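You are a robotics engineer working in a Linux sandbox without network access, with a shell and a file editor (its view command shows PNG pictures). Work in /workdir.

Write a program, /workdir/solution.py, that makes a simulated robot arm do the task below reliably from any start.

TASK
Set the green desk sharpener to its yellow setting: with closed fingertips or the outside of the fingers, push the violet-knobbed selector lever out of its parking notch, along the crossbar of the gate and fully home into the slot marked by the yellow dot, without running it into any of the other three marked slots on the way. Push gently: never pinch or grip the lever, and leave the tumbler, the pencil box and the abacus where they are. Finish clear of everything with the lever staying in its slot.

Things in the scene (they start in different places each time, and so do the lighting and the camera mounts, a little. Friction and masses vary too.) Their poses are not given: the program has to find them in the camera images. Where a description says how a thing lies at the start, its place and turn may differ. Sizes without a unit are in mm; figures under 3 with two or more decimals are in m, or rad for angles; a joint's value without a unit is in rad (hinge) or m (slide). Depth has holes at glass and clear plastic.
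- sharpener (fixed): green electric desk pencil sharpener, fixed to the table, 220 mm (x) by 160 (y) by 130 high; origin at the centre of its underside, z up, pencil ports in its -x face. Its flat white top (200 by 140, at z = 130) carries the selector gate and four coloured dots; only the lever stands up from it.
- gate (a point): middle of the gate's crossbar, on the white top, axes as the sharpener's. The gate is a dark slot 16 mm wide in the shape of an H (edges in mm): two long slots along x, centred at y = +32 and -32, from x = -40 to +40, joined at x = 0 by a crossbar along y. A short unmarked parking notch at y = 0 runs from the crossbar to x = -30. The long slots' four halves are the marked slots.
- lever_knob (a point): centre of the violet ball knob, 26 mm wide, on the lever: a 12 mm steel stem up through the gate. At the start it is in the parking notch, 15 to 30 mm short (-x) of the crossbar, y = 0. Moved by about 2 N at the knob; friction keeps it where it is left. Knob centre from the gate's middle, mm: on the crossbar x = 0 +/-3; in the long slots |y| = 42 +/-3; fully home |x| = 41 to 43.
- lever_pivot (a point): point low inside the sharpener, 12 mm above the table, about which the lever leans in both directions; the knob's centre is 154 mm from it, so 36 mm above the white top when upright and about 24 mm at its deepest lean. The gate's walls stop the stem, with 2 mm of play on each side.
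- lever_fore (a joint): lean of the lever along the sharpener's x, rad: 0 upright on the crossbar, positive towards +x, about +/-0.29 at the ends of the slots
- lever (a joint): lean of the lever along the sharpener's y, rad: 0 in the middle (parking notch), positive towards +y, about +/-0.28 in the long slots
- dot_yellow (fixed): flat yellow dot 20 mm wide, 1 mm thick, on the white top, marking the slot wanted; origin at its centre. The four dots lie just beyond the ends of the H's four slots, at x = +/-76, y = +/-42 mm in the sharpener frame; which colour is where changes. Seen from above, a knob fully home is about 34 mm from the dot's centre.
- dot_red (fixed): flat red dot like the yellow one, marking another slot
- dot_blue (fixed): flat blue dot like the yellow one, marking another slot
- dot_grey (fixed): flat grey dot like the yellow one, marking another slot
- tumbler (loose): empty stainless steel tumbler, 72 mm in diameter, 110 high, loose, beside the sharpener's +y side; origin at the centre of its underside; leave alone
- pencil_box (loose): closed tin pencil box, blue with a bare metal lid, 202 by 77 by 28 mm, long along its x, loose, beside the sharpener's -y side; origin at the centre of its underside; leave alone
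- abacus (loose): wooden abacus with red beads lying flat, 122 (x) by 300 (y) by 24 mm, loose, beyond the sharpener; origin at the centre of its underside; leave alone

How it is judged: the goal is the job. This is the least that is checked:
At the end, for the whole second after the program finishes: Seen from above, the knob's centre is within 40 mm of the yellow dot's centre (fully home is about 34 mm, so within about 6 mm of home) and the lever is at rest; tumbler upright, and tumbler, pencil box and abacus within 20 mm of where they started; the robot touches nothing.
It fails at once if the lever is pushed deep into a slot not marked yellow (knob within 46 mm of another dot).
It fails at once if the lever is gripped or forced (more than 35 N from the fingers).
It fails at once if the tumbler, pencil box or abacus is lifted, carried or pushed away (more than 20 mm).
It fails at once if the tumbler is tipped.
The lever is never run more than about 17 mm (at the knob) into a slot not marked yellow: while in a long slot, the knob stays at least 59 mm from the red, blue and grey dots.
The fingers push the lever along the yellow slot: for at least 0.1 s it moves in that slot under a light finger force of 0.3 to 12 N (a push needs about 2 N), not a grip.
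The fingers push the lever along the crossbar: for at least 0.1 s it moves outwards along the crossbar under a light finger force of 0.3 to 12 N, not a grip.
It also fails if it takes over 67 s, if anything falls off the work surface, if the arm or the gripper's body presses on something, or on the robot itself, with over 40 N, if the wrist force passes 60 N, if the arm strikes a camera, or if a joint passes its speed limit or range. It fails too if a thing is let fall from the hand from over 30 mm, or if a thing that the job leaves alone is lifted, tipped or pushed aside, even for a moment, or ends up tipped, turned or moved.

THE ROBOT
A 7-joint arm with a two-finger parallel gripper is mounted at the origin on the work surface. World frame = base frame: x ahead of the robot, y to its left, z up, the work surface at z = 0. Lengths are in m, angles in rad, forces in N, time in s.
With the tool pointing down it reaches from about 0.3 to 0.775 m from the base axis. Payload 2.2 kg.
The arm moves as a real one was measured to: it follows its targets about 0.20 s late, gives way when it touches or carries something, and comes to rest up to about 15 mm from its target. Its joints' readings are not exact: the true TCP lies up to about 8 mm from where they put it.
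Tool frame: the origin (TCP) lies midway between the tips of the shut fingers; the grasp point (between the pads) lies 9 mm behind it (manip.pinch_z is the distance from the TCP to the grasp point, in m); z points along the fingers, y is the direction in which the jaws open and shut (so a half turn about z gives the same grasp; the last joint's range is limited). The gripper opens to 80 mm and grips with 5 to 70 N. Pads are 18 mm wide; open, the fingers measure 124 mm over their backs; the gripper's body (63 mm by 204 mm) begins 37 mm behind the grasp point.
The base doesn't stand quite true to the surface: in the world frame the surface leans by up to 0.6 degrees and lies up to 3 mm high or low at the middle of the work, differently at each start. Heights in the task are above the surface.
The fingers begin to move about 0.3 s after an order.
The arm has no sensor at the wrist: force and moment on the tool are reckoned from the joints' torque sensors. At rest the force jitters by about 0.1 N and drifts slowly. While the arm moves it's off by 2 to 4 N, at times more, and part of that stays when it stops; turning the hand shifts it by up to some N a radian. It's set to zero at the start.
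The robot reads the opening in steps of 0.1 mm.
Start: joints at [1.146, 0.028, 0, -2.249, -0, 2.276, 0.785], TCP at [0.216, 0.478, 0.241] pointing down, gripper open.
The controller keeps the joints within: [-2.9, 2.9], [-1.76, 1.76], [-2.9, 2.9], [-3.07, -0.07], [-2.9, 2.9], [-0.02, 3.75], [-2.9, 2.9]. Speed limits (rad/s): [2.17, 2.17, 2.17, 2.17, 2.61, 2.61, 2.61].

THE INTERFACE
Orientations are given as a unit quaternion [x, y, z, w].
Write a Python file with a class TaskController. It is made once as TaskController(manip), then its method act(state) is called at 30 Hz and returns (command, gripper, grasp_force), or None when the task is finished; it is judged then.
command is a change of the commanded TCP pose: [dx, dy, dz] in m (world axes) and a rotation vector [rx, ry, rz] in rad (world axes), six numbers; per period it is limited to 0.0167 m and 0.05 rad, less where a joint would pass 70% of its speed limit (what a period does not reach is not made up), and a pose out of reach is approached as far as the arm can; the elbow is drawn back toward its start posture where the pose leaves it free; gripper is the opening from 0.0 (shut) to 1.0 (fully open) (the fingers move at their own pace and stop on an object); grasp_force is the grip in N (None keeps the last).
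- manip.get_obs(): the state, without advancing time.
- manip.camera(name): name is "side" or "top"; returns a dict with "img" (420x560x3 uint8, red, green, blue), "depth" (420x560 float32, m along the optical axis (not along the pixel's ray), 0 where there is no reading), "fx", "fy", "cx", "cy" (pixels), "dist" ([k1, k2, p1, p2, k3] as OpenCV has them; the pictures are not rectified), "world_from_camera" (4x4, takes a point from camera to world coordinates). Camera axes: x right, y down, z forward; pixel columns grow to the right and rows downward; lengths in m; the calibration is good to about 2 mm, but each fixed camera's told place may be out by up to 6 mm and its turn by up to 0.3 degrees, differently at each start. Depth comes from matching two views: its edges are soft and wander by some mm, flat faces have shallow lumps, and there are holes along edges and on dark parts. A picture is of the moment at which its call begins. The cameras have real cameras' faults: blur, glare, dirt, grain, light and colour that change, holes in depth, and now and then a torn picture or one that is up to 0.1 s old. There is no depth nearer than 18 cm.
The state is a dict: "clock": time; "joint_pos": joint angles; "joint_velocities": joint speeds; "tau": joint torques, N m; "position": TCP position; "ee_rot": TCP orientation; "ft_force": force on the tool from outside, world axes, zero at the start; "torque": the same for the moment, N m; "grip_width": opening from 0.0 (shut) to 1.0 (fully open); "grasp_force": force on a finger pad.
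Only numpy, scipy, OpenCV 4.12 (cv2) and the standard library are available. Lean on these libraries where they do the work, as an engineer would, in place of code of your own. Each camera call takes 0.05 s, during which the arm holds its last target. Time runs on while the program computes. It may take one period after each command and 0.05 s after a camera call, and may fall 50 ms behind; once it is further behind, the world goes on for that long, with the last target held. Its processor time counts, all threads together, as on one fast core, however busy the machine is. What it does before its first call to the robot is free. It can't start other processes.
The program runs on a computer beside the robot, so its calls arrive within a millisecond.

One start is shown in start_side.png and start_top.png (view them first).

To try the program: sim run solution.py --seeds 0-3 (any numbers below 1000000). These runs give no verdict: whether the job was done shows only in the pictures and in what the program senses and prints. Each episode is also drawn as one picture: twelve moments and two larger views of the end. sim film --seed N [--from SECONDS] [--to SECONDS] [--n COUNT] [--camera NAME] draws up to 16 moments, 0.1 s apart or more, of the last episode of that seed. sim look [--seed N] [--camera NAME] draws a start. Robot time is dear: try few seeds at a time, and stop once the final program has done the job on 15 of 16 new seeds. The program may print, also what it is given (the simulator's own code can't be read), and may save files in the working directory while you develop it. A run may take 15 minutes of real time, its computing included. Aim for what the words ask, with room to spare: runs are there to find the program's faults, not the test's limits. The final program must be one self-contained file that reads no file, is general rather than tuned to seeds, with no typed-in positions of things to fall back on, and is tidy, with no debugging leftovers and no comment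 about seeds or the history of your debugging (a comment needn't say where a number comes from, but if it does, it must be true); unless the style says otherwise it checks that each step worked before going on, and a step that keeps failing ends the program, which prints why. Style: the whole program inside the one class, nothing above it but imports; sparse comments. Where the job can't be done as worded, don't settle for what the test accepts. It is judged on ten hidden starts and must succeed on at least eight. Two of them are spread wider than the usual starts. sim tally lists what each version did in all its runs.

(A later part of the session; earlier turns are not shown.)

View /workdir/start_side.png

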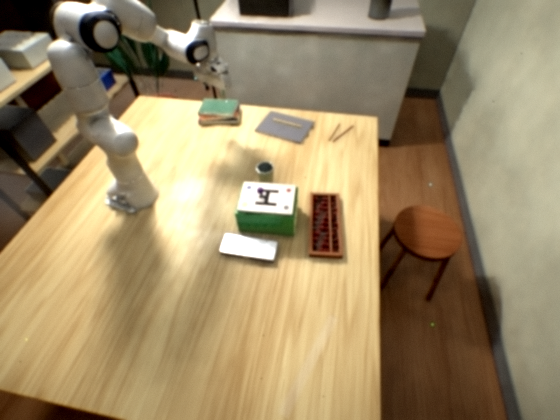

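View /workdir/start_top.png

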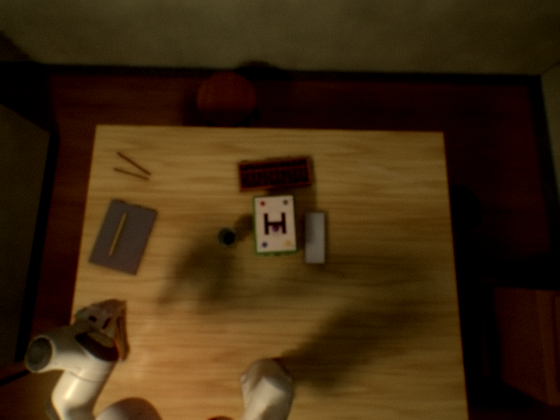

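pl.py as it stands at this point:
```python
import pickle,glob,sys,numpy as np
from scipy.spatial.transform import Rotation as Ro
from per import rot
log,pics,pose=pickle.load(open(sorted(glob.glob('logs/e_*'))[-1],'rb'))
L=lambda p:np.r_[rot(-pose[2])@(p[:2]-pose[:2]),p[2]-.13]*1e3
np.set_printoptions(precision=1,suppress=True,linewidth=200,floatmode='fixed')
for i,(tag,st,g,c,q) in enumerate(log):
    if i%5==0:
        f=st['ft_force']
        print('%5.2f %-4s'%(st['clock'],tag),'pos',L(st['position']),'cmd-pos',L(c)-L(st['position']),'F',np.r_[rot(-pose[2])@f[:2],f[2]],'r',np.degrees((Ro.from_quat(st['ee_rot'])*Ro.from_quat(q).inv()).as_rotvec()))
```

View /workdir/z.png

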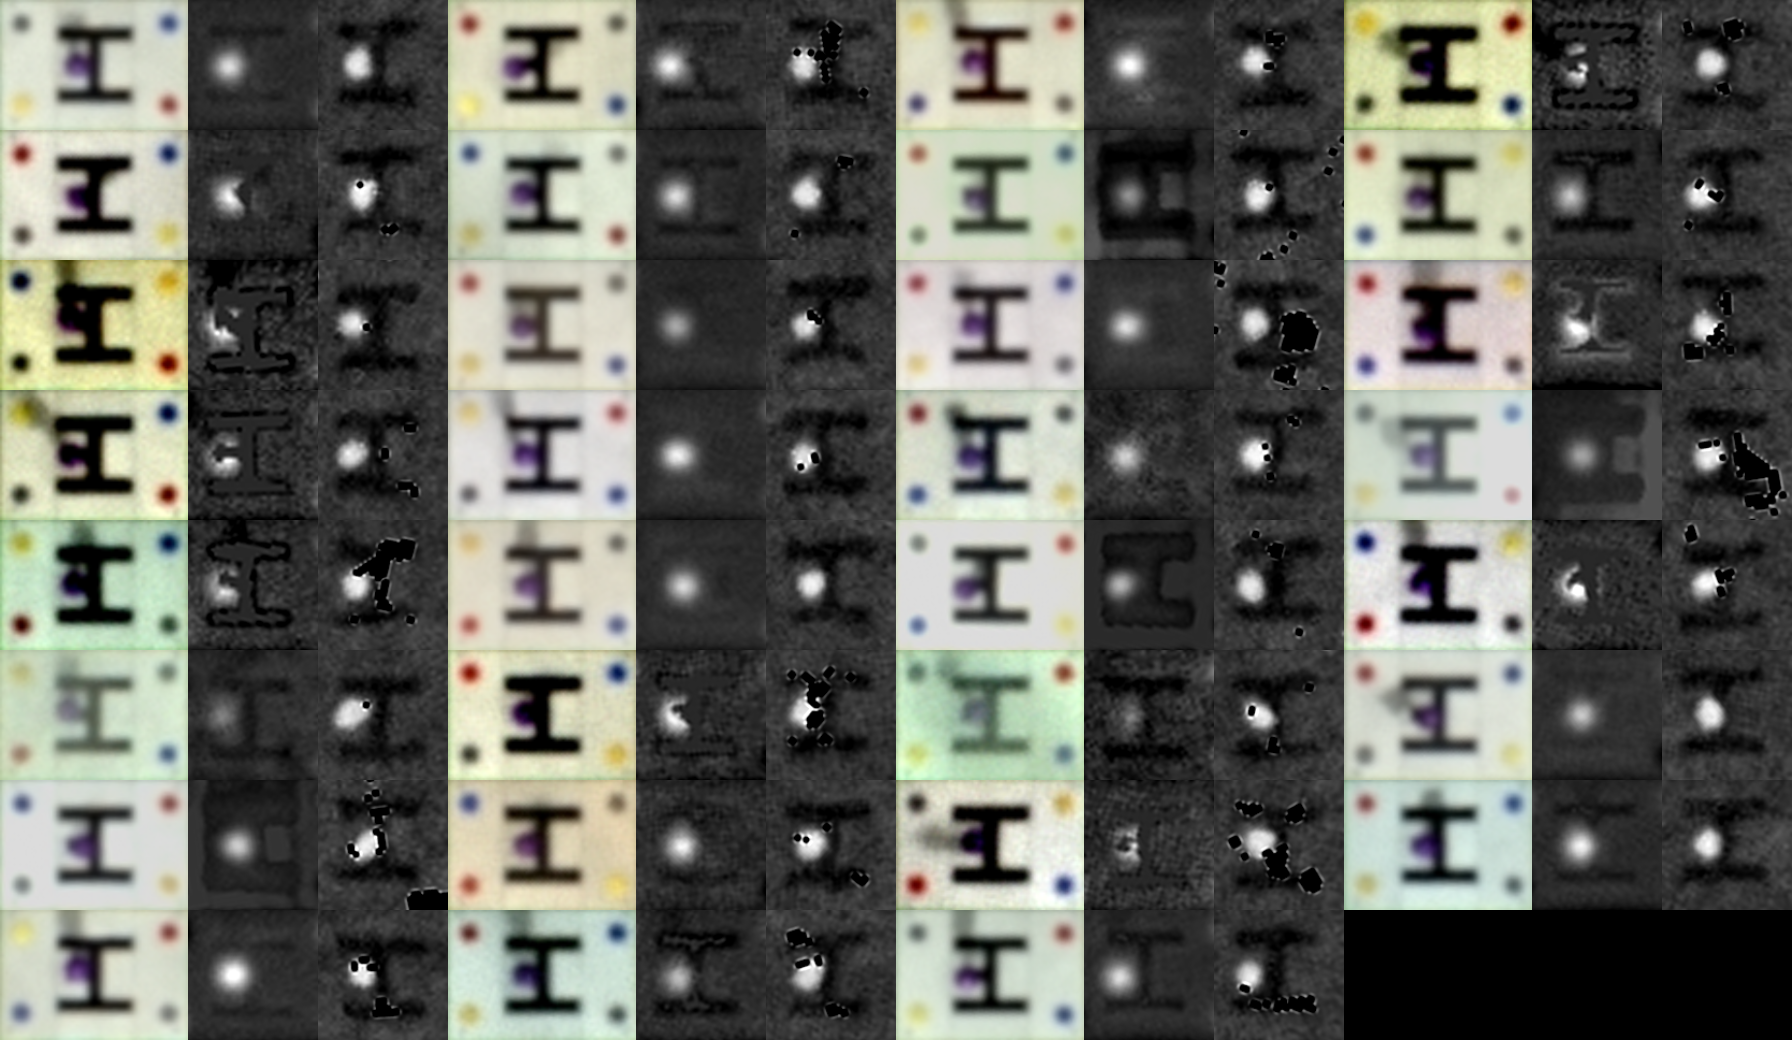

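```bash
cd /workdir; cat > solution.py <<'E'
from collections import deque

import cv2
import numpy as np
from scipy.spatial.transform import Rotation


class TaskController:
    """Moves the selector with three pushes of the shut fingers, each ending at a wall of the gate.

    Every wall met corrects the offset between cameras and arm, which centres the next push.
    The gate frame has the sharpener's axes and its origin at the gate's middle; units are m, s, N.
    """

    class Failure(Exception):
        pass

    RATE = 30
    LAST_PUSH_TIME = 52.0
    TRIES = 3

    TOP_Z = 0.130
    BODY_SIZE = np.array([0.220, 0.160])
    PIVOT_Z = 0.012
    LEVER_LENGTH = 0.154
    DOT = np.array([0.076, 0.042])
    CROSSBAR_WALL = 0.003
    SLOT_WALL = 0.045
    SLOT_END = 0.042

    REACH = (0.022, 0.028)  # TCP to the centre of a touching knob, along tool x and y
    PUSH_HEIGHT = 0.016
    HOVER_HEIGHT = 0.075
    TRAVEL_HEIGHT = 0.110
    PUSH_SPEED = 0.020
    STOP_FORCE = 5.5
    FORCE_LIMIT = 10.0
    SIGHT_TOLERANCE = 0.008
    TOUCH_TOLERANCE = 0.004

    def __init__(self, manip):
        self.manip = manip
        self.steps = None
        self.plate_grid = self._grid(0.096, 0.066, 0.002)
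        self.knob_grid = self._grid(0.064, 0.064, 0.001)
        x, y = np.abs(self._grid(0.096, 0.066, 0.0005)).transpose(2, 0, 1)
        gate = ((x < 0.040) & (np.abs(y - 0.032) < 0.008)) | ((x < 0.008) & (y < 0.032))
        dots = np.hypot(x - self.DOT[0], y - self.DOT[1]) < 0.010
        self.template = cv2.GaussianBlur(np.float32(gate + 0.6 * dots), (0, 0), 7)[::4, ::4].copy()
        self.offset = np.zeros(3)
        self.felt = [False, False]

    def act(self, state):
        self.state = state
        if self.steps is None:
            self._start_servo()
            self.steps = self._job()
        self.track.append(state["position"].copy())
        self.forces.append(state["ft_force"].copy())
        try:
            next(self.steps)
        except StopIteration:
            return None
        return self._servo(), 0.0, 20.0

    # ---- the job ----

    def _job(self):
        try:
            knob, yellow = yield from self._survey()
            yield from self._touch_top(knob)
            yield from self._shift_lever(knob, yellow)
            print("Done: the lever is home in the yellow slot.")
        except self.Failure as reason:
            print("Stopped:", reason)
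            yield from self._rise()

    def _shift_lever(self, knob, yellow):
        corner = yellow[1] * self.SLOT_WALL
        legs = [  # name, axis, direction, where the knob ends
            ("out of the notch", 0, 1, np.array([self.CROSSBAR_WALL, 0.0])),
            ("along the crossbar", 1, yellow[1], np.array([self.CROSSBAR_WALL, corner])),
            ("into the yellow slot", 0, yellow[0], np.array([yellow[0] * self.SLOT_END, corner])),
        ]
        misses = [0] * len(legs)
        leg = 0
        while leg < len(legs):
            name, axis, sign, end = legs[leg]
            if misses[leg] >= self.TRIES or self.state["clock"] > self.LAST_PUSH_TIME:
                raise self.Failure(f"could not push the lever {name}; knob at {np.round(knob * 1000)} mm")
            if abs(knob[1 - axis] - end[1 - axis]) > 0.015:
                raise self.Failure(f"knob at {np.round(knob * 1000)} mm is off the line {name}")
            start = knob
            stop = yield from self._push(knob, axis, sign, end[axis], self.STOP_FORCE + 1.5 * misses[leg])
            knob = yield from self._check_knob()
            if self._arrived(knob, stop, axis, sign, end):
                self.offset[axis] += stop - end[axis]
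                self.felt[axis] = True
                if abs(knob[1 - axis] - end[1 - axis]) < self.SIGHT_TOLERANCE:
                    knob[1 - axis] = end[1 - axis]
                knob[axis] = end[axis]
                leg += 1
                continue
            print(f"The push {name} left the knob at {np.round(knob * 1000)} mm.")
            misses[leg] += 1
            if leg > 0 and stop is not None and abs(knob[axis] - start[axis]) < 0.010:
                leg -= 1  # caught on the corner: seat it against the previous wall again

    def _arrived(self, knob, stop, axis, sign, end):
        if stop is None or sign * (end[axis] - knob[axis]) > self.SIGHT_TOLERANCE:
            return False
        return not self.felt[axis] or sign * (end[axis] - stop) < self.TOUCH_TOLERANCE

    def _touch_top(self, knob):
        """Feels the height of the white top, where the first push begins."""
        spot = self._behind(knob, 0, 1)
        bearing = np.arctan2(self.origin[1], self.origin[0])
        yaw = bearing + (self.yaw - bearing + np.pi / 2) % np.pi - np.pi / 2
        yield from self._move(self._world(spot, self.TRAVEL_HEIGHT), Rotation.from_euler("xz", [np.pi, yaw]))
        if not (yield from self._lower(spot, 0.026)):
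            raise self.Failure("the hand met something above the sharpener")
        contact = yield from self._press(np.array([0.0, 0.0, -1.0]), 0.045, self.STOP_FORCE - 1.5)
        if contact is None or abs(contact[2] - self.TOP_Z) > 0.018:
            raise self.Failure("the sharpener's top was not felt where it was seen")
        self.offset[2] = contact[2] - self.TOP_Z

    def _behind(self, knob, axis, sign):
        spot = knob.copy()
        spot[axis] -= sign * (self.REACH[axis] + (0.014 if self.felt[axis] else 0.022))
        return spot

    def _push(self, knob, axis, sign, end, force):
        """Returns the knob's felt place along the axis where it stopped, or None if no stop was felt."""
        spot = self._behind(knob, axis, sign)
        if self._local(self.goal)[2] > self.HOVER_HEIGHT / 2:
            yield from self._move(self._world(spot, self.HOVER_HEIGHT))
        if not (yield from self._lower(spot, self.PUSH_HEIGHT)):
            return None
        overrun = 0.008 if self.felt[axis] else 0.022
        distance = sign * (end - spot[axis]) - self.REACH[axis] + overrun
        contact = yield from self._press(sign * self.axes[:, axis], distance, force)
        return None if contact is None else self._local(contact)[axis] + sign * self.REACH[axis]

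    def _check_knob(self):
        """Draws the hand out of the top camera's view of the gate and finds the knob."""
        yield from self._rise()
        radius = np.hypot(*self.origin[:2])
        drawn_back = self.origin[:2] * max(radius - 0.20, 0.32) / radius
        for place in (np.append(drawn_back, self.TOP_Z + self.TRAVEL_HEIGHT), self.home):
            yield from self._move(place)
            for _ in range(2):
                yield from self._wait(0.3)
                knob = self._find_knob(self._picture("top"), self.top_pose)
                if knob is not None:
                    return knob
        raise self.Failure("the knob cannot be seen")

    # ---- motion ----

    def _start_servo(self):
        self.home = self.state["position"].copy()
        self.goal = self.home.copy()
        self.sent = self.home.copy()
        self.goal_turn = self.sent_turn = Rotation.from_quat(self.state["ee_rot"])
        self.past_goals = deque([self.goal], maxlen=7)
        self.track = deque(maxlen=9)
        self.forces = deque(maxlen=3)
        self.trim = np.zeros(3)
        self.trim_axes = np.eye(3)

    def _servo(self):
        """Follows the goal, integrating away the error that is not due to the arm's lag."""
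        self.past_goals.append(self.goal.copy())
        error = np.clip(self.past_goals[0] - self.state["position"], -0.005, 0.005)
        self.trim = np.clip(self.trim + 0.07 * self.trim_axes @ error, -0.025, 0.025)
        step = self.goal + self.trim - self.sent
        step *= 0.016 / max(np.linalg.norm(step), 0.016)
        turn = (self.goal_turn * self.sent_turn.inv()).as_rotvec()
        self.sent = self.sent + step
        self.sent_turn = self.goal_turn
        return np.concatenate([step, turn])

    def _world(self, xy, height):
        return self.origin + self.axes @ (np.append(xy, height) + self.offset)

    def _local(self, point):
        return (point - self.origin) @ self.axes - self.offset

    def _force(self):
        return np.mean(self.forces, axis=0)

    def _wait(self, seconds):
        for _ in range(round(seconds * self.RATE)):
            yield

    def _move(self, target, turn=None, speed=0.18):
        start, start_turn = self.goal, self.goal_turn
        spin = np.zeros(3) if turn is None else (turn * start_turn.inv()).as_rotvec()
        seconds = 0.3 + max(np.linalg.norm(target - start) / speed, np.linalg.norm(spin) / 0.7)
        for phase in np.linspace(0, np.pi, round(seconds * self.RATE) + 1)[1:]:
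            share = (1 - np.cos(phase)) / 2
            self.goal = start + share * (target - start)
            self.goal_turn = Rotation.from_rotvec(share * spin) * start_turn
            yield

    def _settle(self, tolerance):
        for _ in range(round(1.5 * self.RATE)):
            if all(np.linalg.norm(p - self.goal) < tolerance for p in list(self.track)[-4:]):
                return
            yield

    def _rise(self):
        height = max(self.goal[2], self.TOP_Z + self.offset[2] + self.HOVER_HEIGHT)
        yield from self._move(np.append(self.goal[:2], height), speed=0.12)

    def _lower(self, xy, height):
        """Brings the fingertips to a spot over the top; False if something is in the way."""
        yield from self._settle(0.008)
        tare = self._force()
        for phase in (self._move(self._world(xy, height), speed=0.07), self._settle(0.004)):
            for _ in phase:
                if self._force()[2] - tare[2] > self.FORCE_LIMIT:
                    self.goal = self.state["position"].copy()
                    return False
                yield
        return np.linalg.norm(self.state["position"] - self.goal) < 0.008

    def _press(self, direction, distance, force):
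        """Creeps on until held up, then backs off; returns the TCP at the stop, or None if there was none."""
        start, tare = self.goal, self._force()
        self.trim_axes = np.eye(3) - np.outer(direction, direction)
        contact = None
        while (self.track[-1] - start) @ direction < distance and (self.sent - self.track[-1]) @ direction < 0.035:
            self.goal = self.goal + direction * self.PUSH_SPEED / self.RATE
            yield
            load = (tare - self._force()) @ direction
            stalled = (self.track[-1] - self.track[0]) @ direction < 0.0006
            if (stalled and load > force) or load > max(self.FORCE_LIMIT, force + 3.0):
                contact = self.track[-1]
                break
        here = self.track[-1]
        self.trim = self.trim_axes @ self.trim - 0.004 * direction
        self.goal = self.goal + direction * ((here - self.goal) @ direction - 0.010)
        self.past_goals.extend([self.goal] * self.past_goals.maxlen)
        self.trim_axes = np.eye(3)
        for _ in range(self.RATE):
            if (here - self.track[-1]) @ direction > 0.004:
                break
            yield
        return contact

    # ---- vision ----

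    def _survey(self):
        """Finds the gate frame; returns the knob's place and the signs of the yellow dot's x and y."""
        for _ in range(self.TRIES):
            try:
                return self._read_scene(self._picture("top"), self._picture("side"))
            except self.Failure as reason:
                failure = reason
            yield from self._wait(0.5)
        raise failure

    def _read_scene(self, top, side):
        pose = self._fit_plate(top, self._find_body(top))
        if pose is None:
            raise self.Failure("the gate was not recognised")
        knob = self._find_knob(top, pose)
        if knob is None or abs(knob[1]) > 0.012 or not 0.007 < abs(knob[0]) < 0.038:
            raise self.Failure("the knob was not seen in the parking notch")
        if knob[0] > 0:  # the notch tells which way the sharpener faces
            pose[2] += np.pi
            knob = -knob
        self.top_pose = pose
        yellowness = self._yellowness(top, pose)
        side_pose = self._fit_plate(side, pose)
        if side_pose is not None:
            yellowness = yellowness + 0.5 * self._yellowness(side, side_pose)
            pose = 0.65 * pose + 0.35 * side_pose
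        second, best = np.argsort(yellowness, axis=None)[-2:]
        if yellowness.flat[best] - yellowness.flat[second] < 0.06:
            raise self.Failure("no dot is clearly the yellow one")
        self.origin = np.append(pose[:2], self.TOP_Z)
        self.yaw = pose[2]
        self.axes = Rotation.from_euler("z", self.yaw).as_matrix()
        return np.array([knob[0], 0.0]), 2 * np.array(divmod(best, 2)) - 1

    def _picture(self, name):
        """The median of several frames, with the world point of each pixel (NaN without depth)."""
        frames = [self.manip.camera(name) for _ in range(5)]
        view = dict(frames[0])
        view["img"] = np.float32(np.sort([f["img"] for f in frames], axis=0)[1:-1].mean(axis=0))
        depths = np.sort([np.where(f["depth"] > 0, f["depth"], np.nan) for f in frames], axis=0)
        middle = np.isfinite(depths).sum(axis=0, keepdims=True) // 2
        depth = np.take_along_axis(depths, middle, axis=0)[0]
        view["matrix"] = np.array([[view["fx"], 0, view["cx"]], [0, view["fy"], view["cy"]], [0, 0, 1]])
        pixels = np.float32(np.indices(depth.shape)[::-1].reshape(2, -1).T)
        rays = cv2.undistortPoints(pixels[:, None], view["matrix"], view["dist"]).reshape(*depth.shape, 2)
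        mount = view["world_from_camera"]
        view["points"] = np.dstack([rays * depth[..., None], depth]) @ mount[:3, :3].T + mount[:3, 3]
        return view

    @staticmethod
    def _grid(half_x, half_y, step):
        return np.dstack(np.meshgrid(*(np.arange(-h, h + step / 2, step) for h in (half_x, half_y))))

    @staticmethod
    def _turned(xy, angle):
        return xy @ np.array([[np.cos(angle), np.sin(angle)], [-np.sin(angle), np.cos(angle)]])

    def _sample(self, view, image, pose, grid, z):
        """Resamples an image at points of the sharpener (pose: x, y, yaw) lying at height z."""
        points = np.dstack([self._turned(grid, pose[2]) + pose[:2], np.broadcast_to(z, grid.shape[:2])])
        mount = view["world_from_camera"]
        in_camera = (points.reshape(-1, 3) - mount[:3, 3]) @ mount[:3, :3]
        pixels = cv2.projectPoints(in_camera, np.zeros(3), np.zeros(3), view["matrix"], view["dist"])[0]
        return cv2.remap(np.float32(image), np.float32(pixels.reshape(grid.shape)), None, cv2.INTER_LINEAR)

    def _plate(self, view, pose):
        """The white top seen from straight above, relative to its local white."""
        patch = self._sample(view, view["img"], pose, self.plate_grid, self.TOP_Z)
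        white = cv2.GaussianBlur(cv2.morphologyEx(patch, cv2.MORPH_CLOSE, np.ones((21, 21))), (0, 0), 4)
        return patch / np.maximum(white, 1.0)

    def _find_body(self, view):
        """Rough pose of the sharpener: the patch at its height that best matches its size."""
        points, eye = view["points"], view["world_from_camera"][:3, 3]
        level = (np.abs(points[..., 2] - self.TOP_Z) < 0.03) & (np.hypot(points[..., 0], points[..., 1]) < 0.9)
        mask = cv2.morphologyEx(np.uint8(level), cv2.MORPH_CLOSE, np.ones((3, 3)))
        best_misfit, best_pose = 0.06, None
        for width in (7, 21):  # the wider brush parts it from a tumbler standing close
            brush = cv2.getStructuringElement(cv2.MORPH_ELLIPSE, (width, width))
            count, labels = cv2.connectedComponents(cv2.morphologyEx(mask, cv2.MORPH_OPEN, brush))
            for label in range(1, count):
                rays = points[(labels == label) & level] - eye
                outline = eye[:2] + rays[:, :2] * (self.TOP_Z - eye[2]) / rays[:, 2:]
                centre, size, angle = cv2.minAreaRect(np.float32(outline))
                misfit = np.abs(np.sort(size)[::-1] - self.BODY_SIZE).sum()
                if misfit < best_misfit:
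                    best_misfit = misfit
                    best_pose = np.array([*centre, np.radians(angle if size[0] > size[1] else angle - 90)])
        if best_pose is None:
            raise self.Failure("the sharpener was not found")
        return best_pose

    def _fit_plate(self, view, guess):
        """Refines a pose by aligning the drawing of gate and dots; None if they do not match."""
        pose = guess.copy()
        middle = (np.array(self.template.shape[::-1]) - 1) / 2
        criteria = (cv2.TERM_CRITERIA_COUNT | cv2.TERM_CRITERIA_EPS, 30, 1e-4)
        for _ in range(3):
            darkness = 1 - self._plate(view, pose).min(axis=2)
            try:
                match, warp = cv2.findTransformECC(
                    self.template, darkness, np.eye(2, 3, dtype=np.float32), cv2.MOTION_EUCLIDEAN, criteria, None, 3)
            except cv2.error:
                return None
            pose[:2] += self._turned((warp @ np.append(middle, 1) - middle) * 0.002, pose[2])
            pose[2] += np.arctan2(warp[1, 0], warp[0, 0])
        near = np.linalg.norm(pose[:2] - guess[:2]) < 0.03 and abs(pose[2] - guess[2]) < 0.12
        return pose if match > 0.6 and near else None

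    def _yellowness(self, view, pose):
        """Scores the four dots, indexed [x > 0, y > 0]: yellow keeps its green and loses its blue."""
        plate = self._plate(view, pose)
        score = 1.5 * plate[..., 1] - plate[..., 2]
        return np.array([[score[np.linalg.norm(self.plate_grid - self.DOT * (sx, sy), axis=2) < 0.007].mean()
                          for sy in (-1, 1)] for sx in (-1, 1)])

    def _find_knob(self, view, pose):
        """The knob's x and y in the gate frame, from its height and its colour; None if unseen or hidden."""
        grid = self.knob_grid
        z = self.PIVOT_Z + np.sqrt(self.LEVER_LENGTH ** 2 - (grid ** 2).sum(axis=2))
        height = self._sample(view, view["points"][..., 2], pose, grid, z)
        known = np.isfinite(height)
        if known.mean() < 0.3 or np.mean(height > self.TOP_Z + 0.09) > 0.01:
            return None
        raised = np.clip(np.nan_to_num(height - np.nanmedian(height)) / 0.025, 0, 1)
        raised = cv2.GaussianBlur(raised, (0, 0), 5) / (cv2.GaussianBlur(np.float32(known), (0, 0), 5) + 0.1)
        colour = self._sample(view, view["img"], pose, grid, z)
        colour /= np.maximum(np.percentile(colour, 75, axis=(0, 1)), 1.0)
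        violet = cv2.GaussianBlur(colour @ np.float32([0.5, -1.0, 0.5]), (0, 0), 5)
        score = raised + np.clip(violet - np.median(violet), 0, None) / 0.15
        peak = np.unravel_index(score.argmax(), score.shape)
        if score[peak] < 0.6:
            return None
        weight = np.clip(score - 0.4 * score[peak], 0, None) * (np.linalg.norm(grid - grid[peak], axis=2) < 0.022)
        return np.average(grid.reshape(-1, 2), axis=0, weights=weight.ravel())
E
cat > t.py <<'E'
import pickle,glob,time,numpy as np,itertools
from solution import TaskController as T
class M:
    def __init__(s,fr): s.it={n:itertools.cycle(fr[n]) for n in fr}
    def camera(s,n): return next(s.it[n])
ks=[]
for f in sorted(glob.glob('data/g_*')):
    st,fr=pickle.load(open(f,'rb'));c=T(M(fr));t=time.process_time()
    top,side=c._picture('top'),c._picture('side')
    try: k,y=c._read_scene(top,side)
    except T.Failure as e: print('FAIL',e);continue
    t=time.process_time()-t
    kk=c._find_knob(top,c.top_pose);ks.append(kk);sp=c._fit_plate(side,c.top_pose)
    a=np.sort(c._yellowness(top,c.top_pose),None);b=c._yellowness(side,sp) if sp is not None else None
    print(np.round(kk*1e3,1),y,np.degrees(c.yaw).round(),'margin %.2f'%(a[-1]-a[-2]),None if b is None else (b.argmax()==c._yellowness(top,c.top_pose).argmax(),np.diff(np.sort(b,None))[-1].round(2)),'t %.2f'%t)
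print(np.mean(ks,0),np.std(ks,0))
for f in sorted(glob.glob('logs/e_*')):
    log,pics,pose=pickle.load(open(f,'rb'));c=T(M(pics[-1][1]));print(c._find_knob(c._picture('top'),pose))
E
python3 t.py | sed 's/np\.[a-zA-Z0-9_]*(\?//g'
```

```text
[-19.8   1.2] [ 1 -1] -15.0 margin 0.34 (, 0.21)) t 0.20
[-21.4  -0.2] [-1  1] -22.0 margin 0.25 (, 0.06)) t 0.17
[-25.5  -0.8] [-1  1] 14.0 margin 0.31 (, 0.3)) t 0.16
[-19.1   0.3] [1 1] 4.0 margin 0.42 (, 0.29)) t 0.15
[-20.9   0.1] [ 1 -1] 20.0 margin 0.34 (, 0.19)) t 0.14
[-24.2   1.3] [ 1 -1] -38.0 margin 0.38 (, 0.34)) t 0.14
[-26.2  -0.2] [-1 -1] -28.0 margin 0.33 (, 0.13)) t 0.15
[-18.4   0.1] [1 1] -3.0 margin 0.33 (, 0.0)) t 0.14
[-23.    0.3] [-1  1] 7.0 margin 0.37 (, 0.16)) t 0.13
[-27.    0.3] [-1  1] -37.0 margin 0.41 (, 0.04)) t 0.13
[-20.2  -1.2] [-1 -1] 1.0 margin 0.39 (, 0.32)) t 0.14
[-16.1   1.9] [-1 -1] 15.0 margin 0.61 (, 0.28)) t 0.13
[-22.    0.8] [1 1] -52.0 margin 0.54 (, 0.03)) t 0.13
[-23.5   0.1] [-1  1] -12.0 margin 0.31 (, 0.25)) t 0.13
[-19.1   1. ] [1 1] -20.0 margin 0.22 (, 0.0)) t 0.14
[-25.2   1.3] [ 1 -1] -30.0 margin 0.41 (, 0.25)) t 0.13
[-30.5   3.5] [ 1 -1] 4.0 margin 0.69 (, 0.31)) t 0.14
[-24.    1.3] [-1  1] 0.0 margin 0.26 (, 0.09)) t 0.14
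[-22.2  -0.1] [-1  1] -15.0 margin 0.33 (, 0.24)) t 0.13
[-19.4   3.8] [ 1 -1] 4.0 margin 0.50 (, 0.11)) t 0.15
[-27.9   2.8] [-1 -1] 3.0 margin 0.66 (, 0.22)) t 0.14
[-23.7   0.8] [-1 -1] 12.0 margin 0.40 (, 0.34)) t 0.14
[-22.4   0.5] [1 1] 9.0 margin 0.39 (, 0.12)) t 0.13
[-15.9   0.7] [-1  1] 8.0 margin 0.23 (, 0.33)) t 0.14
[-27.9   3.1] [-1 -1] -12.0 margin 0.47 (, 0.16)) t 0.14
[-17.4   0.2] [-1 -1] -10.0 margin 0.27 (, 0.18)) t 0.13
[-26.5   1. ] [1 1] -13.0 margin 0.34 (, 0.07)) t 0.13
[-21.3   2.9] [ 1 -1] 20.0 margin 0.66 (, 0.16)) t 0.14
[-29.4  -0.3] [-1 -1] -13.0 margin 0.19 (, 0.28)) t 0.14
[-26.5  -0.1] [1 1] -41.0 margin 0.51 (, 0.28)) t 0.13
[-18.7   0.8] [-1  1] -12.0 margin 0.37 (, 0.24)) t 0.13
[-15.3  -0.2] [1 1] 36.0 margin 0.32 None t 0.15
[-14.9   0.6] [1 1] 8.0 margin 0.23 (, 0.1)) t 0.14
[-18.5   0.2] [1 1] -42.0 margin 0.40 (, 0.41)) t 0.14
[-18.8  -1.6] [ 1 -1] 30.0 margin 0.45 (, 0.28)) t 0.14
[-17.    0.3] [-1  1] 8.0 margin 0.32 (, 0.05)) t 0.14
[-19.3  -0.2] [-1 -1] 4.0 margin 0.36 (, 0.31)) t 0.14
[-21.6   1.4] [-1  1] 17.0 margin 0.36 (, 0.14)) t 0.14
[-27.9   1.2] [-1  1] -18.0 margin 0.38 (, 0.26)) t 0.14
[-0.02200968  0.00074409] [0.00408793 0.00118905]
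[-0.03926612  0.04475865]
[ 0.00512104 -0.00281986]
```

```bash
cd /workdir; python3 - <<'E'
s=open('solution.py').read()
a=s.index("        if not (yield from self._lower(spot, 0.026)):");b=s.index("    def _behind")
s=s[:a]+'''        for attempt in range(self.TRIES):
            if (yield from self._lower(spot, 0.026)):
                contact = yield from self._press(np.array([0.0, 0.0, -1.0]), 0.045, 4.0 + 1.5 * attempt)
                if contact is not None and abs(contact[2] - self.TOP_Z) < 0.018:
                    self.offset[2] = contact[2] - self.TOP_Z
                    return
            yield from self._rise()
        raise self.Failure("the sharpener's top was not felt where it was seen")

'''+s[b:]
s=s.replace('''            if self._arrived(knob, stop, axis, sign, end):
''','''            print(f"Pushed {name}: knob seen at {np.round(knob * 1000)} mm.")
            if self._arrived(knob, stop, axis, sign, end):
''')
s=s.replace('''            print(f"The push {name} left the knob at {np.round(knob * 1000)} mm.")
            misses[leg] += 1
            if leg > 0 and stop is not None and abs(knob[axis] - start[axis]) < 0.010:
''','''            misses[leg] += 1
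            if stop is None:
                self.felt[axis] = False
            elif leg > 0 and abs(knob[axis] - start[axis]) < 0.010:
''').replace("@ direction < 0.035","@ direction < 0.040")
open('solution.py','w').write(s)
E
cat > devtail.py <<'E'

import pickle,os,time
Base=TaskController
class TaskController(Base):
    def __init__(s,m):
        super().__init__(m);s.log=[];s.tag='';s.pics=[]
    def act(s,st):
        r=super().act(st)
        s.log.append((s.tag,st,s.goal.copy(),s.sent.copy(),s.goal_turn.as_quat()))
        if r is None:
            print('offset',np.round(s.offset*1e3,1),'pose',np.round(s.origin,3),round(np.degrees(s.yaw)))
            pickle.dump((s.log,s.pics,np.r_[s.origin[:2],s.yaw]),open('/workdir/logs/e_%d_%d.pkl'%(time.time()*1000,s.origin[0]*1e4),'wb'))
        return r
    def _press(s,d,dist,f):
        s.tag='P';t0=s.state['clock'];tare=s._force();n=len(s.log);e0=s.state['position']-s.goal
        c=yield from super()._press(d,dist,f);s.tag=''
        F=np.array([tare-l[1]['ft_force'] for l in s.log[n:]])@d
        Z=np.array([s._local(l[1]['position'])[2] for l in s.log[n:]])
        print('  press t %.1f-%.1f'%(t0,s.state['clock']),'e0',np.round(e0@s.axes*1e3,1),'at',None if c is None else np.round(s._local(c)*1e3,1),'F med %.1f max %.1f'%(np.median(F),F.max()),'z',np.round([Z.min()*1e3,Z.max()*1e3]))
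        return c
E
cat solution.py devtail.py > dev.py; sim run dev.py --seeds 2-5
```

```text
seed 2: ran (34.98 s, 0.17 s of it while the program computed)
  peaks (forces smoothed over 0.04 s; joint_speed as a share of its limit): {'wrist_N': 11.38, 'joint_speed': 0.38}
  printed:
      press t 5.2-7.0 e0 [ 0.1  0.6 -0.2] at [-63.7   0.    3. ] F med 1.4 max 11.4 z [ 3. 26.]
      press t 7.5-11.0 e0 [ 2.2  1.3 -0.7] at [-16.9  -1.1  15.1] F med 1.0 max 6.8 z [13. 21.]
    Pushed out of the notch: knob seen at [4. 1.] mm.
      press t 17.2-21.5 e0 [-1.8 -1.1 -0.7] at [  1.4 -15.9  14.4] F med 3.4 max 8.9 z [13. 17.]
    Pushed along the crossbar: knob seen at [  4. -41.] mm.
      press t 27.2-30.8 e0 [ 1.6 -0.6 -2.1] at [ 18.3 -44.5  13.8] F med 1.5 max 8.2 z [13. 17.]
    Pushed into the yellow slot: knob seen at [ 44. -40.] mm.
    Done: the lever is home in the yellow slot.
    offset [0.4 1.1 3. ] pose [0.521 0.045 0.13 ] -15
seed 3: ran (37.63 s, 0.28 s of it while the program computed)
  peaks (forces smoothed over 0.04 s; joint_speed as a share of its limit): {'wrist_N': 11.55, 'joint_speed': 0.37}
  printed:
      press t 6.2-8.2 e0 [ 0.2 -0.2 -0.4] at [-69.4  -0.   -1. ] F med 1.5 max 11.7 z [-1. 26.]
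      press t 8.7-12.7 e0 [ 3.1 -1.1 -0.1] at [-13.8   1.1  15.2] F med 3.2 max 8.2 z [13. 20.]
    Pushed out of the notch: knob seen at [4. 0.] mm.
      press t 19.1-23.4 e0 [-2.5  1.8 -0.8] at [ 1.4 14.6 14.6] F med 2.2 max 6.6 z [13. 17.]
    Pushed along the crossbar: knob seen at [ 5. 41.] mm.
      press t 29.4-33.6 e0 [ 0.1  0.1 -1. ] at [-21.1  43.5  14.2] F med 3.0 max 8.8 z [11. 17.]
    Pushed into the yellow slot: knob seen at [-40.  40.] mm.
    Done: the lever is home in the yellow slot.
    offset [ 4.  -2.4 -1. ] pose [ 0.536 -0.131  0.13 ] 14
seed 4: ran (35.04 s, 0.16 s of it while the program computed)
  peaks (forces smoothed over 0.04 s; joint_speed as a share of its limit): {'wrist_N': 9.81, 'joint_speed': 0.34}
  printed:
      press t 5.5-7.1 e0 [ 0.1  0.3 -0.2] at [-68.2   0.2   7.1] F med 0.1 max 9.9 z [ 7. 26.]
      press t 7.6-11.7 e0 [2.  2.5 0.1] at [-9.7 -1.2 15.7] F med 1.4 max 9.5 z [15. 20.]
    Pushed out of the notch: knob seen at [4. 1.] mm.
      press t 17.4-21.5 e0 [-0.   1.4 -1.1] at [ 1.4 -9.1 14.9] F med 2.1 max 6.7 z [11. 17.]
    Pushed along the crossbar: knob seen at [  5. -41.] mm.
      press t 27.2-30.9 e0 [ 1.8 -0.3 -2. ] at [ 20.2 -43.9  13.8] F med 1.9 max 8.2 z [13. 18.]
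    Pushed into the yellow slot: knob seen at [ 42. -41.] mm.
    Done: the lever is home in the yellow slot.
    offset [9.4 7.9 7.1] pose [ 0.577 -0.014  0.13 ] -38
seed 5: ran (36.15 s, 0.23 s of it while the program computed)
  peaks (forces smoothed over 0.04 s; joint_speed as a share of its limit): {'wrist_N': 9.53, 'joint_speed': 0.35}
  printed:
      press t 5.5-7.3 e0 [ 0.2  0.2 -0.2] at [-70.4   0.3   3.3] F med 0.5 max 9.5 z [ 3. 26.]
      press t 7.9-12.1 e0 [2.7 2.3 0.4] at [-10.8  -2.   15.4] F med 0.8 max 7.1 z [13. 20.]
    Pushed out of the notch: knob seen at [ 3. -0.] mm.
      press t 17.9-22.1 e0 [ 1.   0.9 -1.1] at [  0.9 -12.5  14.3] F med 2.1 max 7.4 z [11. 17.]
    Pushed along the crossbar: knob seen at [  4. -40.] mm.
      press t 27.9-32.1 e0 [ 0.4  0.5 -1.1] at [-20.6 -42.5  14.7] F med 2.1 max 7.6 z [11. 17.]
    Pushed into the yellow slot: knob seen at [-40. -41.] mm.
    Done: the lever is home in the yellow slot.
    offset [7.6 4.5 3.3] pose [ 0.601 -0.003  0.13 ] -28
seed 2 drawn, picture: /workdir/pics/film_46_2.png
seed 3 drawn, picture: /workdir/pics/film_46_3.png
seed 4 drawn, picture: /workdir/pics/film_46_4.png
seed 5 drawn, picture: /workdir/pics/film_46_5.png
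4 run
```

View /workdir/pics/film_46_3.png

```bash
cd /workdir; sim film --seed 5 --from 19 --to 23.5 --n 6 --camera side; sim film --seed 5 --from 24.5 --to 36 --n 2 --camera top; python3 pl.py | awk '$1>18 && $1<34' | cut -c1-110
```

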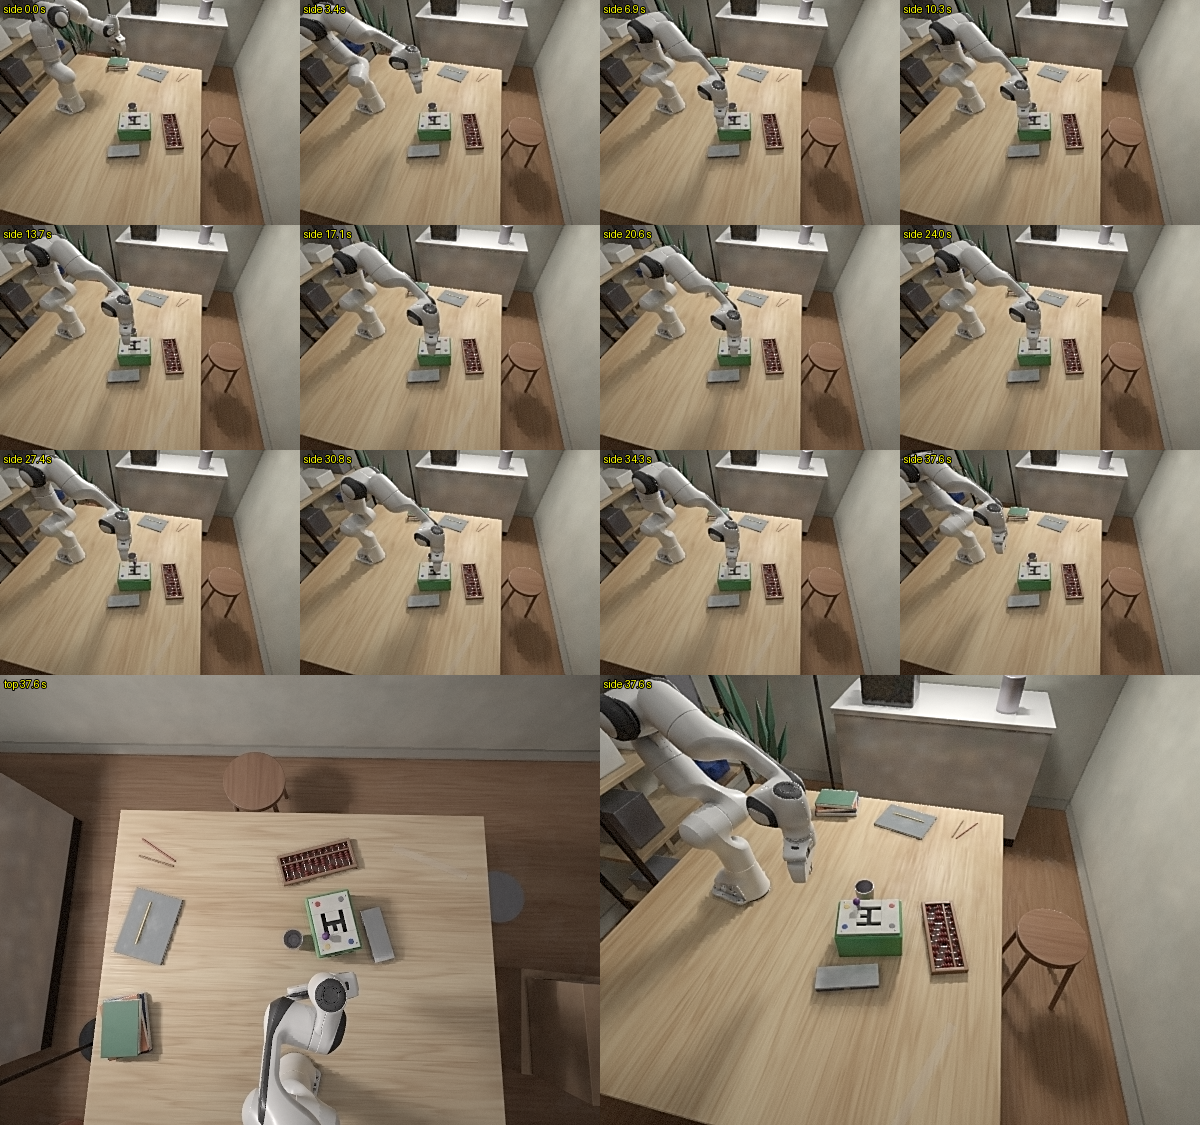

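```text
picture: /workdir/pics/part_0_5.png
picture: /workdir/pics/part_1_5.png
18.09 P    pos [12.6 50.4 16.4] cmd-pos [-1.2 -5.3  2.4] F [ 6.2 -0.2 -1.3] r [0.7 0.9 0.3]
18.26 P    pos [13.6 48.7 16.2] cmd-pos [-2.9 -6.9  3.6] F [ 5.8 -0.1 -1.2] r [0.6 0.9 0.2]
18.43 P    pos [14.2 46.5 15.4] cmd-pos [-4.5 -8.0  5.7] F [ 5.5  0.4 -0.8] r [ 0.5  0.9 -0.0]
18.59 P    pos [14.2 44.2 14.7] cmd-pos [-5.6 -9.0  8.0] F [ 5.7  0.9 -0.8] r [ 0.4  0.9 -0.2]
18.76 P    pos [13.6 41.4 15.5] cmd-pos [-5.9 -9.6  8.6] F [ 5.9  0.4 -0.8] r [ 0.4  1.0 -0.3]
18.93 P    pos [12.7 38.3 17.5] cmd-pos [-5.7 -9.8  7.6] F [ 6.1  0.4 -0.3] r [ 0.4  1.0 -0.5]
19.09 P    pos [11.8 35.0 19.0] cmd-pos [-5.2 -9.8  6.3] F [ 5.7 -0.1 -0.2] r [ 0.3  0.9 -0.8]
19.26 P    pos [11.3 31.9 19.7] cmd-pos [ -4.8 -10.1   5.6] F [5.2 1.7 0.1] r [ 0.3  0.9 -0.9]
19.43 P    pos [11.3 30.9 19.8] cmd-pos [ -5.1 -12.4   5.4] F [6.0 2.3 0.5] r [ 0.3  0.7 -0.9]
19.59 P    pos [11.4 28.5 19.9] cmd-pos [ -5.7 -13.4   5.1] F [6.6 2.2 1.1] r [ 0.3  0.6 -0.9]
19.76 P    pos [11.3 25.0 19.9] cmd-pos [ -6.2 -13.2   4.8] F [7.3 2.7 1.8] r [ 0.3  0.6 -0.9]
19.93 P    pos [11.3 21.4 19.9] cmd-pos [ -6.7 -12.9   4.6] F [7.5 1.9 1.6] r [ 0.3  0.6 -0.9]
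20.09 P    pos [11.3 17.9 19.9] cmd-pos [ -7.1 -12.7   4.4] F [7.4 1.9 1.0] r [ 0.3  0.5 -0.8]
20.26 P    pos [11.3 14.4 19.7] cmd-pos [ -7.5 -12.6   4.4] F [7.6 2.0 1.5] r [ 0.3  0.5 -0.8]
20.43 P    pos [11.1 10.9 19.5] cmd-pos [ -7.8 -12.4   4.5] F [7.3 1.5 1.2] r [ 0.2  0.5 -0.8]
20.59 P    pos [10.7  7.5 19.4] cmd-pos [ -7.7 -12.4   4.5] F [8.2 2.0 1.3] r [ 0.2  0.5 -0.8]
20.76 P    pos [10.2  4.2 19.3] cmd-pos [ -7.3 -12.4   4.6] F [8.1 1.4 1.5] r [ 0.2  0.5 -0.8]
20.93 P    pos [ 9.8  0.8 19.1] cmd-pos [ -7.0 -12.3   4.8] F [7.8 1.0 1.4] r [ 0.2  0.5 -0.8]
21.09 P    pos [ 9.4 -2.5 18.9] cmd-pos [ -6.5 -12.3   5.2] F [8.1 1.0 1.1] r [ 0.2  0.6 -0.8]
21.26 P    pos [ 9.2 -5.9 18.5] cmd-pos [ -6.1 -12.3   5.7] F [8.8 1.4 1.6] r [ 0.2  0.6 -0.8]
21.43 P    pos [ 9.2 -9.1 18.0] cmd-pos [ -5.9 -12.4   6.6] F [8.5 1.9 1.0] r [ 0.2  0.6 -0.8]
21.59 P    pos [  9.0 -12.4  17.6] cmd-pos [ -5.6 -12.5   7.6] F [ 8.7  4.7 -0.9] r [ 0.2  0.7 -0.8]
21.76 P    pos [  9.1 -12.5  17.6] cmd-pos [ -5.7 -15.7   8.2] F [ 8.7  5.3 -0.3] r [ 0.2  0.5 -0.6]
21.93 P    pos [  9.0 -12.6  17.6] cmd-pos [-5.4 15.5  8.7] F [ 9.0  6.9 -1.1] r [ 0.2  0.4 -0.5]
22.09      pos [ 7.5 -6.1 19.0] cmd-pos [-2.9 11.0  8.8] F [ 7.7 -0.9  1.3] r [0.3 0.2 0.1]
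22.26      pos [ 5.7  3.0 21.3] cmd-pos [ 0.4  1.4 16.6] F [ 6.0  0.5 -0.1] r [ 0.3 -0.1  0.6]
22.43      pos [ 7.8  5.3 26.0] cmd-pos [-0.6 -2.4 29.9] F [6.5 0.2 0.3] r [ 0.3 -0.3  0.6]
22.59      pos [ 9.8  6.3 39.4] cmd-pos [-2.4 -5.2 35.9] F [ 4.9 -0.5 -0.8] r [ 0.3 -0.3  0.6]
22.76      pos [11.0  5.7 60.1] cmd-pos [-3.9 -6.8 27.4] F [ 5.8  0.7 -0.4] r [ 0.3 -0.4  0.5]
22.93      pos [10.8  3.5 77.7] cmd-pos [-6.1 -7.7 11.3] F [ 6.2 -0.7 -0.4] r [ 0.3 -0.5  0.4]
23.09      pos [10.5  1.4 84.7] cmd-pos [-18.5 -13.4   5.0] F [ 6.1  0.1 -1.1] r [ 0.3 -0.6  0.2]
23.26      pos [ 5.1 -2.9 83.2] cmd-pos [-36.9 -21.4   8.7] F [7.0 0.4 0.4] r [ 0.3 -0.1  0.1]
23.43      pos [-12.4 -12.5  82.1] cmd-pos [-50.7 -27.1  14.9] F [6.8 0.0 0.0] r [0.3 1.0 0.0]
23.59      pos [-38.6 -25.8  86.6] cmd-pos [-59.4 -30.5  16.8] F [ 6.5 -0.6 -0.6] r [0.3 1.5 0.0]
23.76      pos [-71.1 -42.1  94.3] cmd-pos [-61.1 -30.1  14.8] F [ 7.6 -1.3  0.0] r [0.4 1.8 0.0]
23.93      pos [-105.9  -59.7  102.1] cmd-pos [-55.6 -25.9  11.1] F [ 6.8 -0.6 -0.2] r [0.4 2.0 0.0]
24.09      pos [-138.1  -75.8  107.9] cmd-pos [-44.4 -18.8   7.5] F [ 6.1 -2.1 -0.3] r [0.4 1.9 0.0]
24.26      pos [-164.0  -88.2  111.1] cmd-pos [-28.3 -10.1   4.5] F [ 6.7 -1.4 -0.0] r [0.4 1.5 0.1]
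24.43      pos [-180.5  -95.6  112.6] cmd-pos [-11.5  -1.7   2.0] F [ 5.2 -0.5 -0.5] r [0.3 1.2 0.2]
24.59      pos [-186.6  -98.2  113.1] cmd-pos [-4.1  2.2  0.5] F [ 5.3 -0.6 -1.1] r [0.3 1.0 0.3]
25.01      pos [-187.2  -98.2  112.8] cmd-pos [ 3.8  4.8 -1.1] F [ 5.7 -0.6 -1.0] r [0.3 1.0 0.4]
25.18      pos [-185.6  -97.4  112.7] cmd-pos [20.9  9.0 -4.4] F [ 5.7 -1.0 -0.8] r [0.2 0.6 0.3]
25.34      pos [-177.5  -93.3  111.1] cmd-pos [41.4 11.2 -7.8] F [ 3.5 -1.3 -1.0] r [0.2 0.1 0.3]
25.51      pos [-157.3  -85.7  109.6] cmd-pos [ 56.9  10.5 -12.7] F [ 4.2 -1.0  0.1] r [ 0.3 -0.4 -0.0]
25.68      pos [-126.2  -78.4  106.1] cmd-pos [ 64.6  10.8 -16.0] F [5.0 0.1 1.0] r [ 0.4 -0.5 -0.7]
25.84      pos [-88.6 -71.8 100.0] cmd-pos [ 64.9  11.6 -16.7] F [ 4.3 -0.8  1.3] r [ 0.4 -0.5 -0.9]
26.01      pos [-48.4 -64.8  92.0] cmd-pos [ 58.1  11.3 -14.6] F [ 6.5 -0.3 -1.3] r [ 0.2 -0.8 -0.9]
26.18      pos [-11.1 -57.7  83.0] cmd-pos [45.8 10.0 -9.0] F [ 6.0 -1.0  1.3] r [-0.1 -1.1 -0.8]
26.34      pos [ 18.3 -51.6  75.8] cmd-pos [30.7  7.8 -2.3] F [ 6.4  0.3 -0.1] r [-0.2 -0.9 -0.8]
26.51      pos [ 38.4 -46.6  72.2] cmd-pos [14.0  4.7  2.8] F [6.0 0.6 0.4] r [-0.3 -0.8 -0.8]
26.68      pos [ 48.0 -43.2  71.5] cmd-pos [4.9 2.6 5.2] F [5.4 0.6 0.1] r [-0.4 -0.6 -0.8]
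26.84      pos [ 51.1 -41.9  73.3] cmd-pos [0.7 1.9 3.2] F [4.4 0.7 0.2] r [-0.4 -0.6 -0.8]
27.01      pos [ 51.7 -41.5  74.5] cmd-pos [-1.4  1.9 -4.3] F [4.3 0.7 0.0] r [-0.4 -0.6 -0.8]
27.18      pos [ 50.9 -40.8  72.0] cmd-pos [ -2.0   1.5 -13.5] F [5.4 0.9 0.7] r [-0.3 -0.4 -0.7]
27.34      pos [ 49.0 -40.6  63.8] cmd-pos [ -1.1   1.2 -20.0] F [5.4 0.0 1.7] r [-0.3  0.4 -0.6]
27.51      pos [ 48.4 -40.2  50.4] cmd-pos [ -1.0   0.8 -20.6] F [ 5.4 -0.3  1.6] r [-0.2  0.7 -0.5]
27.68      pos [ 47.9 -40.1  34.9] cmd-pos [ -0.9   0.6 -14.7] F [ 5.4 -0.8  1.0] r [-0.3  0.8 -0.5]
27.84      pos [ 47.6 -40.1  22.5] cmd-pos [-0.7  0.4 -5.4] F [ 5.6 -0.9 -0.2] r [-0.3  0.9 -0.5]
28.01 P    pos [ 47.7 -40.0  16.8] cmd-pos [-2.8  0.1  1.1] F [ 5.8 -0.6  0.2] r [-0.3  0.9 -0.4]
28.18 P    pos [ 47.6 -39.6  16.3] cmd-pos [-6.1 -0.5  2.6] F [ 5.5 -0.7  0.2] r [-0.3  0.9 -0.4]
28.34 P    pos [ 46.7 -39.0  15.4] cmd-pos [-8.5 -1.6  4.7] F [ 6.2 -0.6 -0.1] r [-0.2  0.9 -0.3]
28.51 P    pos [ 45.0 -38.7  14.0] cmd-pos [-10.2  -2.4   7.8] F [ 6.2 -0.9  0.5] r [-0.2  1.0 -0.3]
28.68 P    pos [ 42.5 -39.0  14.5] cmd-pos [-11.0  -2.5   9.1] F [ 5.7 -0.4  0.5] r [-0.2  1.0 -0.2]
28.84 P    pos [ 39.5 -39.3  16.5] cmd-pos [-11.3  -2.3   8.3] F [ 6.4 -0.9  0.0] r [-0.1  1.0 -0.2]
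29.01 P    pos [ 36.1 -39.6  18.5] cmd-pos [-11.3  -2.1   6.9] F [ 5.9 -0.6 -0.6] r [-0.1  1.0 -0.1]
29.18 P    pos [ 32.7 -39.9  19.5] cmd-pos [-11.2  -1.8   5.9] F [ 6.2 -1.0 -0.2] r [-0.0  1.0 -0.0]
29.34 P    pos [ 30.6 -40.0  19.6] cmd-pos [-12.4  -1.6   5.6] F [ 7.7 -0.3  0.2] r [-0.0  0.8  0.1]
29.51 P    pos [ 28.8 -40.0  19.8] cmd-pos [-14.0  -1.2   5.3] F [ 7.8 -0.4 -0.0] r [0.0 0.6 0.1]
29.68 P    pos [ 26.0 -39.9  20.0] cmd-pos [-14.5  -0.8   4.9] F [ 7.3 -0.9  0.4] r [0.1 0.6 0.2]
29.84 P    pos [ 22.9 -39.8  20.2] cmd-pos [-14.7  -0.4   4.4] F [ 6.8 -1.9  1.3] r [0.1 0.5 0.3]
30.01 P    pos [ 19.7 -39.8  20.3] cmd-pos [-14.9   0.0   4.0] F [ 7.8 -2.0  1.7] r [0.1 0.5 0.4]
30.18 P    pos [ 16.5 -39.7  20.3] cmd-pos [-15.0   0.4   3.6] F [ 8.2 -1.7  1.5] r [0.2 0.5 0.5]
30.34 P    pos [ 13.3 -39.6  20.3] cmd-pos [-15.2   0.8   3.3] F [ 7.6 -0.8  1.6] r [0.2 0.5 0.6]
30.51 P    pos [ 10.1 -39.5  20.2] cmd-pos [-15.3   1.2   3.1] F [ 8.3 -0.4  1.9] r [0.3 0.5 0.5]
30.68 P    pos [  6.8 -39.4  20.0] cmd-pos [-15.3   1.5   2.9] F [ 8.2 -0.4  1.8] r [0.3 0.5 0.5]
30.84 P    pos [  3.4 -39.2  19.8] cmd-pos [-15.3   1.8   3.0] F [ 8.0 -0.7  1.4] r [0.3 0.6 0.5]
31.01 P    pos [  0.0 -39.0  19.5] cmd-pos [-15.2   2.0   3.1] F [ 8.6 -0.5  0.5] r [0.3 0.6 0.5]
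31.18 P    pos [ -3.3 -38.8  19.1] cmd-pos [-15.2   2.1   3.5] F [ 8.2 -0.5  0.7] r [0.3 0.6 0.5]
31.34 P    pos [ -6.6 -38.6  18.7] cmd-pos [-15.2   2.1   4.1] F [ 8.1 -0.9  1.3] r [0.3 0.6 0.5]
31.51 P    pos [ -9.9 -38.4  18.3] cmd-pos [-15.3   2.1   4.8] F [ 8.5 -1.0 -0.2] r [0.3 0.6 0.5]
31.68 P    pos [-12.3 -38.1  18.0] cmd-pos [-16.2   2.0   5.6] F [10.6 -1.4 -1.6] r [0.3 0.5 0.4]
31.84 P    pos [-12.4 -38.1  18.0] cmd-pos [-19.5   2.4   6.0] F [12.2 -1.5 -1.4] r [0.3 0.2 0.4]
32.01 P    pos [-11.9 -38.0  18.4] cmd-pos [15.9  1.6  6.1] F [ 6.6 -1.8 -1.7] r [ 0.3 -0.1  0.3]
32.17      pos [ -4.9 -35.9  22.7] cmd-pos [10.5 -1.5  3.5] F [ 5.4 -1.8  0.7] r [ 0.3 -0.6  0.2]
32.34      pos [ -0.3 -35.8  24.9] cmd-pos [ 5.7 -3.3 12.1] F [ 5.3 -1.2 -0.2] r [ 0.3 -0.7  0.1]
32.51      pos [  2.2 -36.4  28.4] cmd-pos [ 2.0 -4.1 26.9] F [ 5.1 -1.6 -0.1] r [ 0.3 -0.5 -0.1]
32.67      pos [  4.5 -36.5  39.1] cmd-pos [-1.7 -5.2 34.9] F [ 5.3 -1.2 -0.7] r [ 0.3 -0.3 -0.2]
32.84      pos [  4.9 -36.7  58.3] cmd-pos [-3.6 -5.7 25.8] F [ 6.9 -0.5 -1.5] r [ 0.3 -0.4 -0.2]
33.01      pos [  3.4 -37.4  75.0] cmd-pos [-7.9 -7.1 11.7] F [ 5.9  0.2 -0.4] r [ 0.3 -0.5 -0.2]
33.17      pos [  1.7 -38.2  81.7] cmd-pos [-24.5 -12.0   7.5] F [ 8.1  0.4 -0.3] r [ 0.3 -0.5 -0.2]
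33.34      pos [ -8.1 -42.5  81.3] cmd-pos [-43.4 -15.9  12.2] F [ 8.1  1.6 -1.0] r [ 0.3  0.0 -0.2]
33.51      pos [-29.6 -51.2  82.7] cmd-pos [-57.0 -16.4  17.5] F [ 8.2 -0.3 -2.1] r [ 0.4  0.9 -0.1]
33.67      pos [-60.5 -59.9  89.5] cmd-pos [-62.4 -16.8  17.9] F [ 7.7 -1.4 -1.5] r [0.4 1.4 0.3]
33.84      pos [-96.2 -68.2  98.5] cmd-pos [-58.8 -16.9  14.4] F [7.9 1.1 0.2] r [0.4 1.5 0.6]
```

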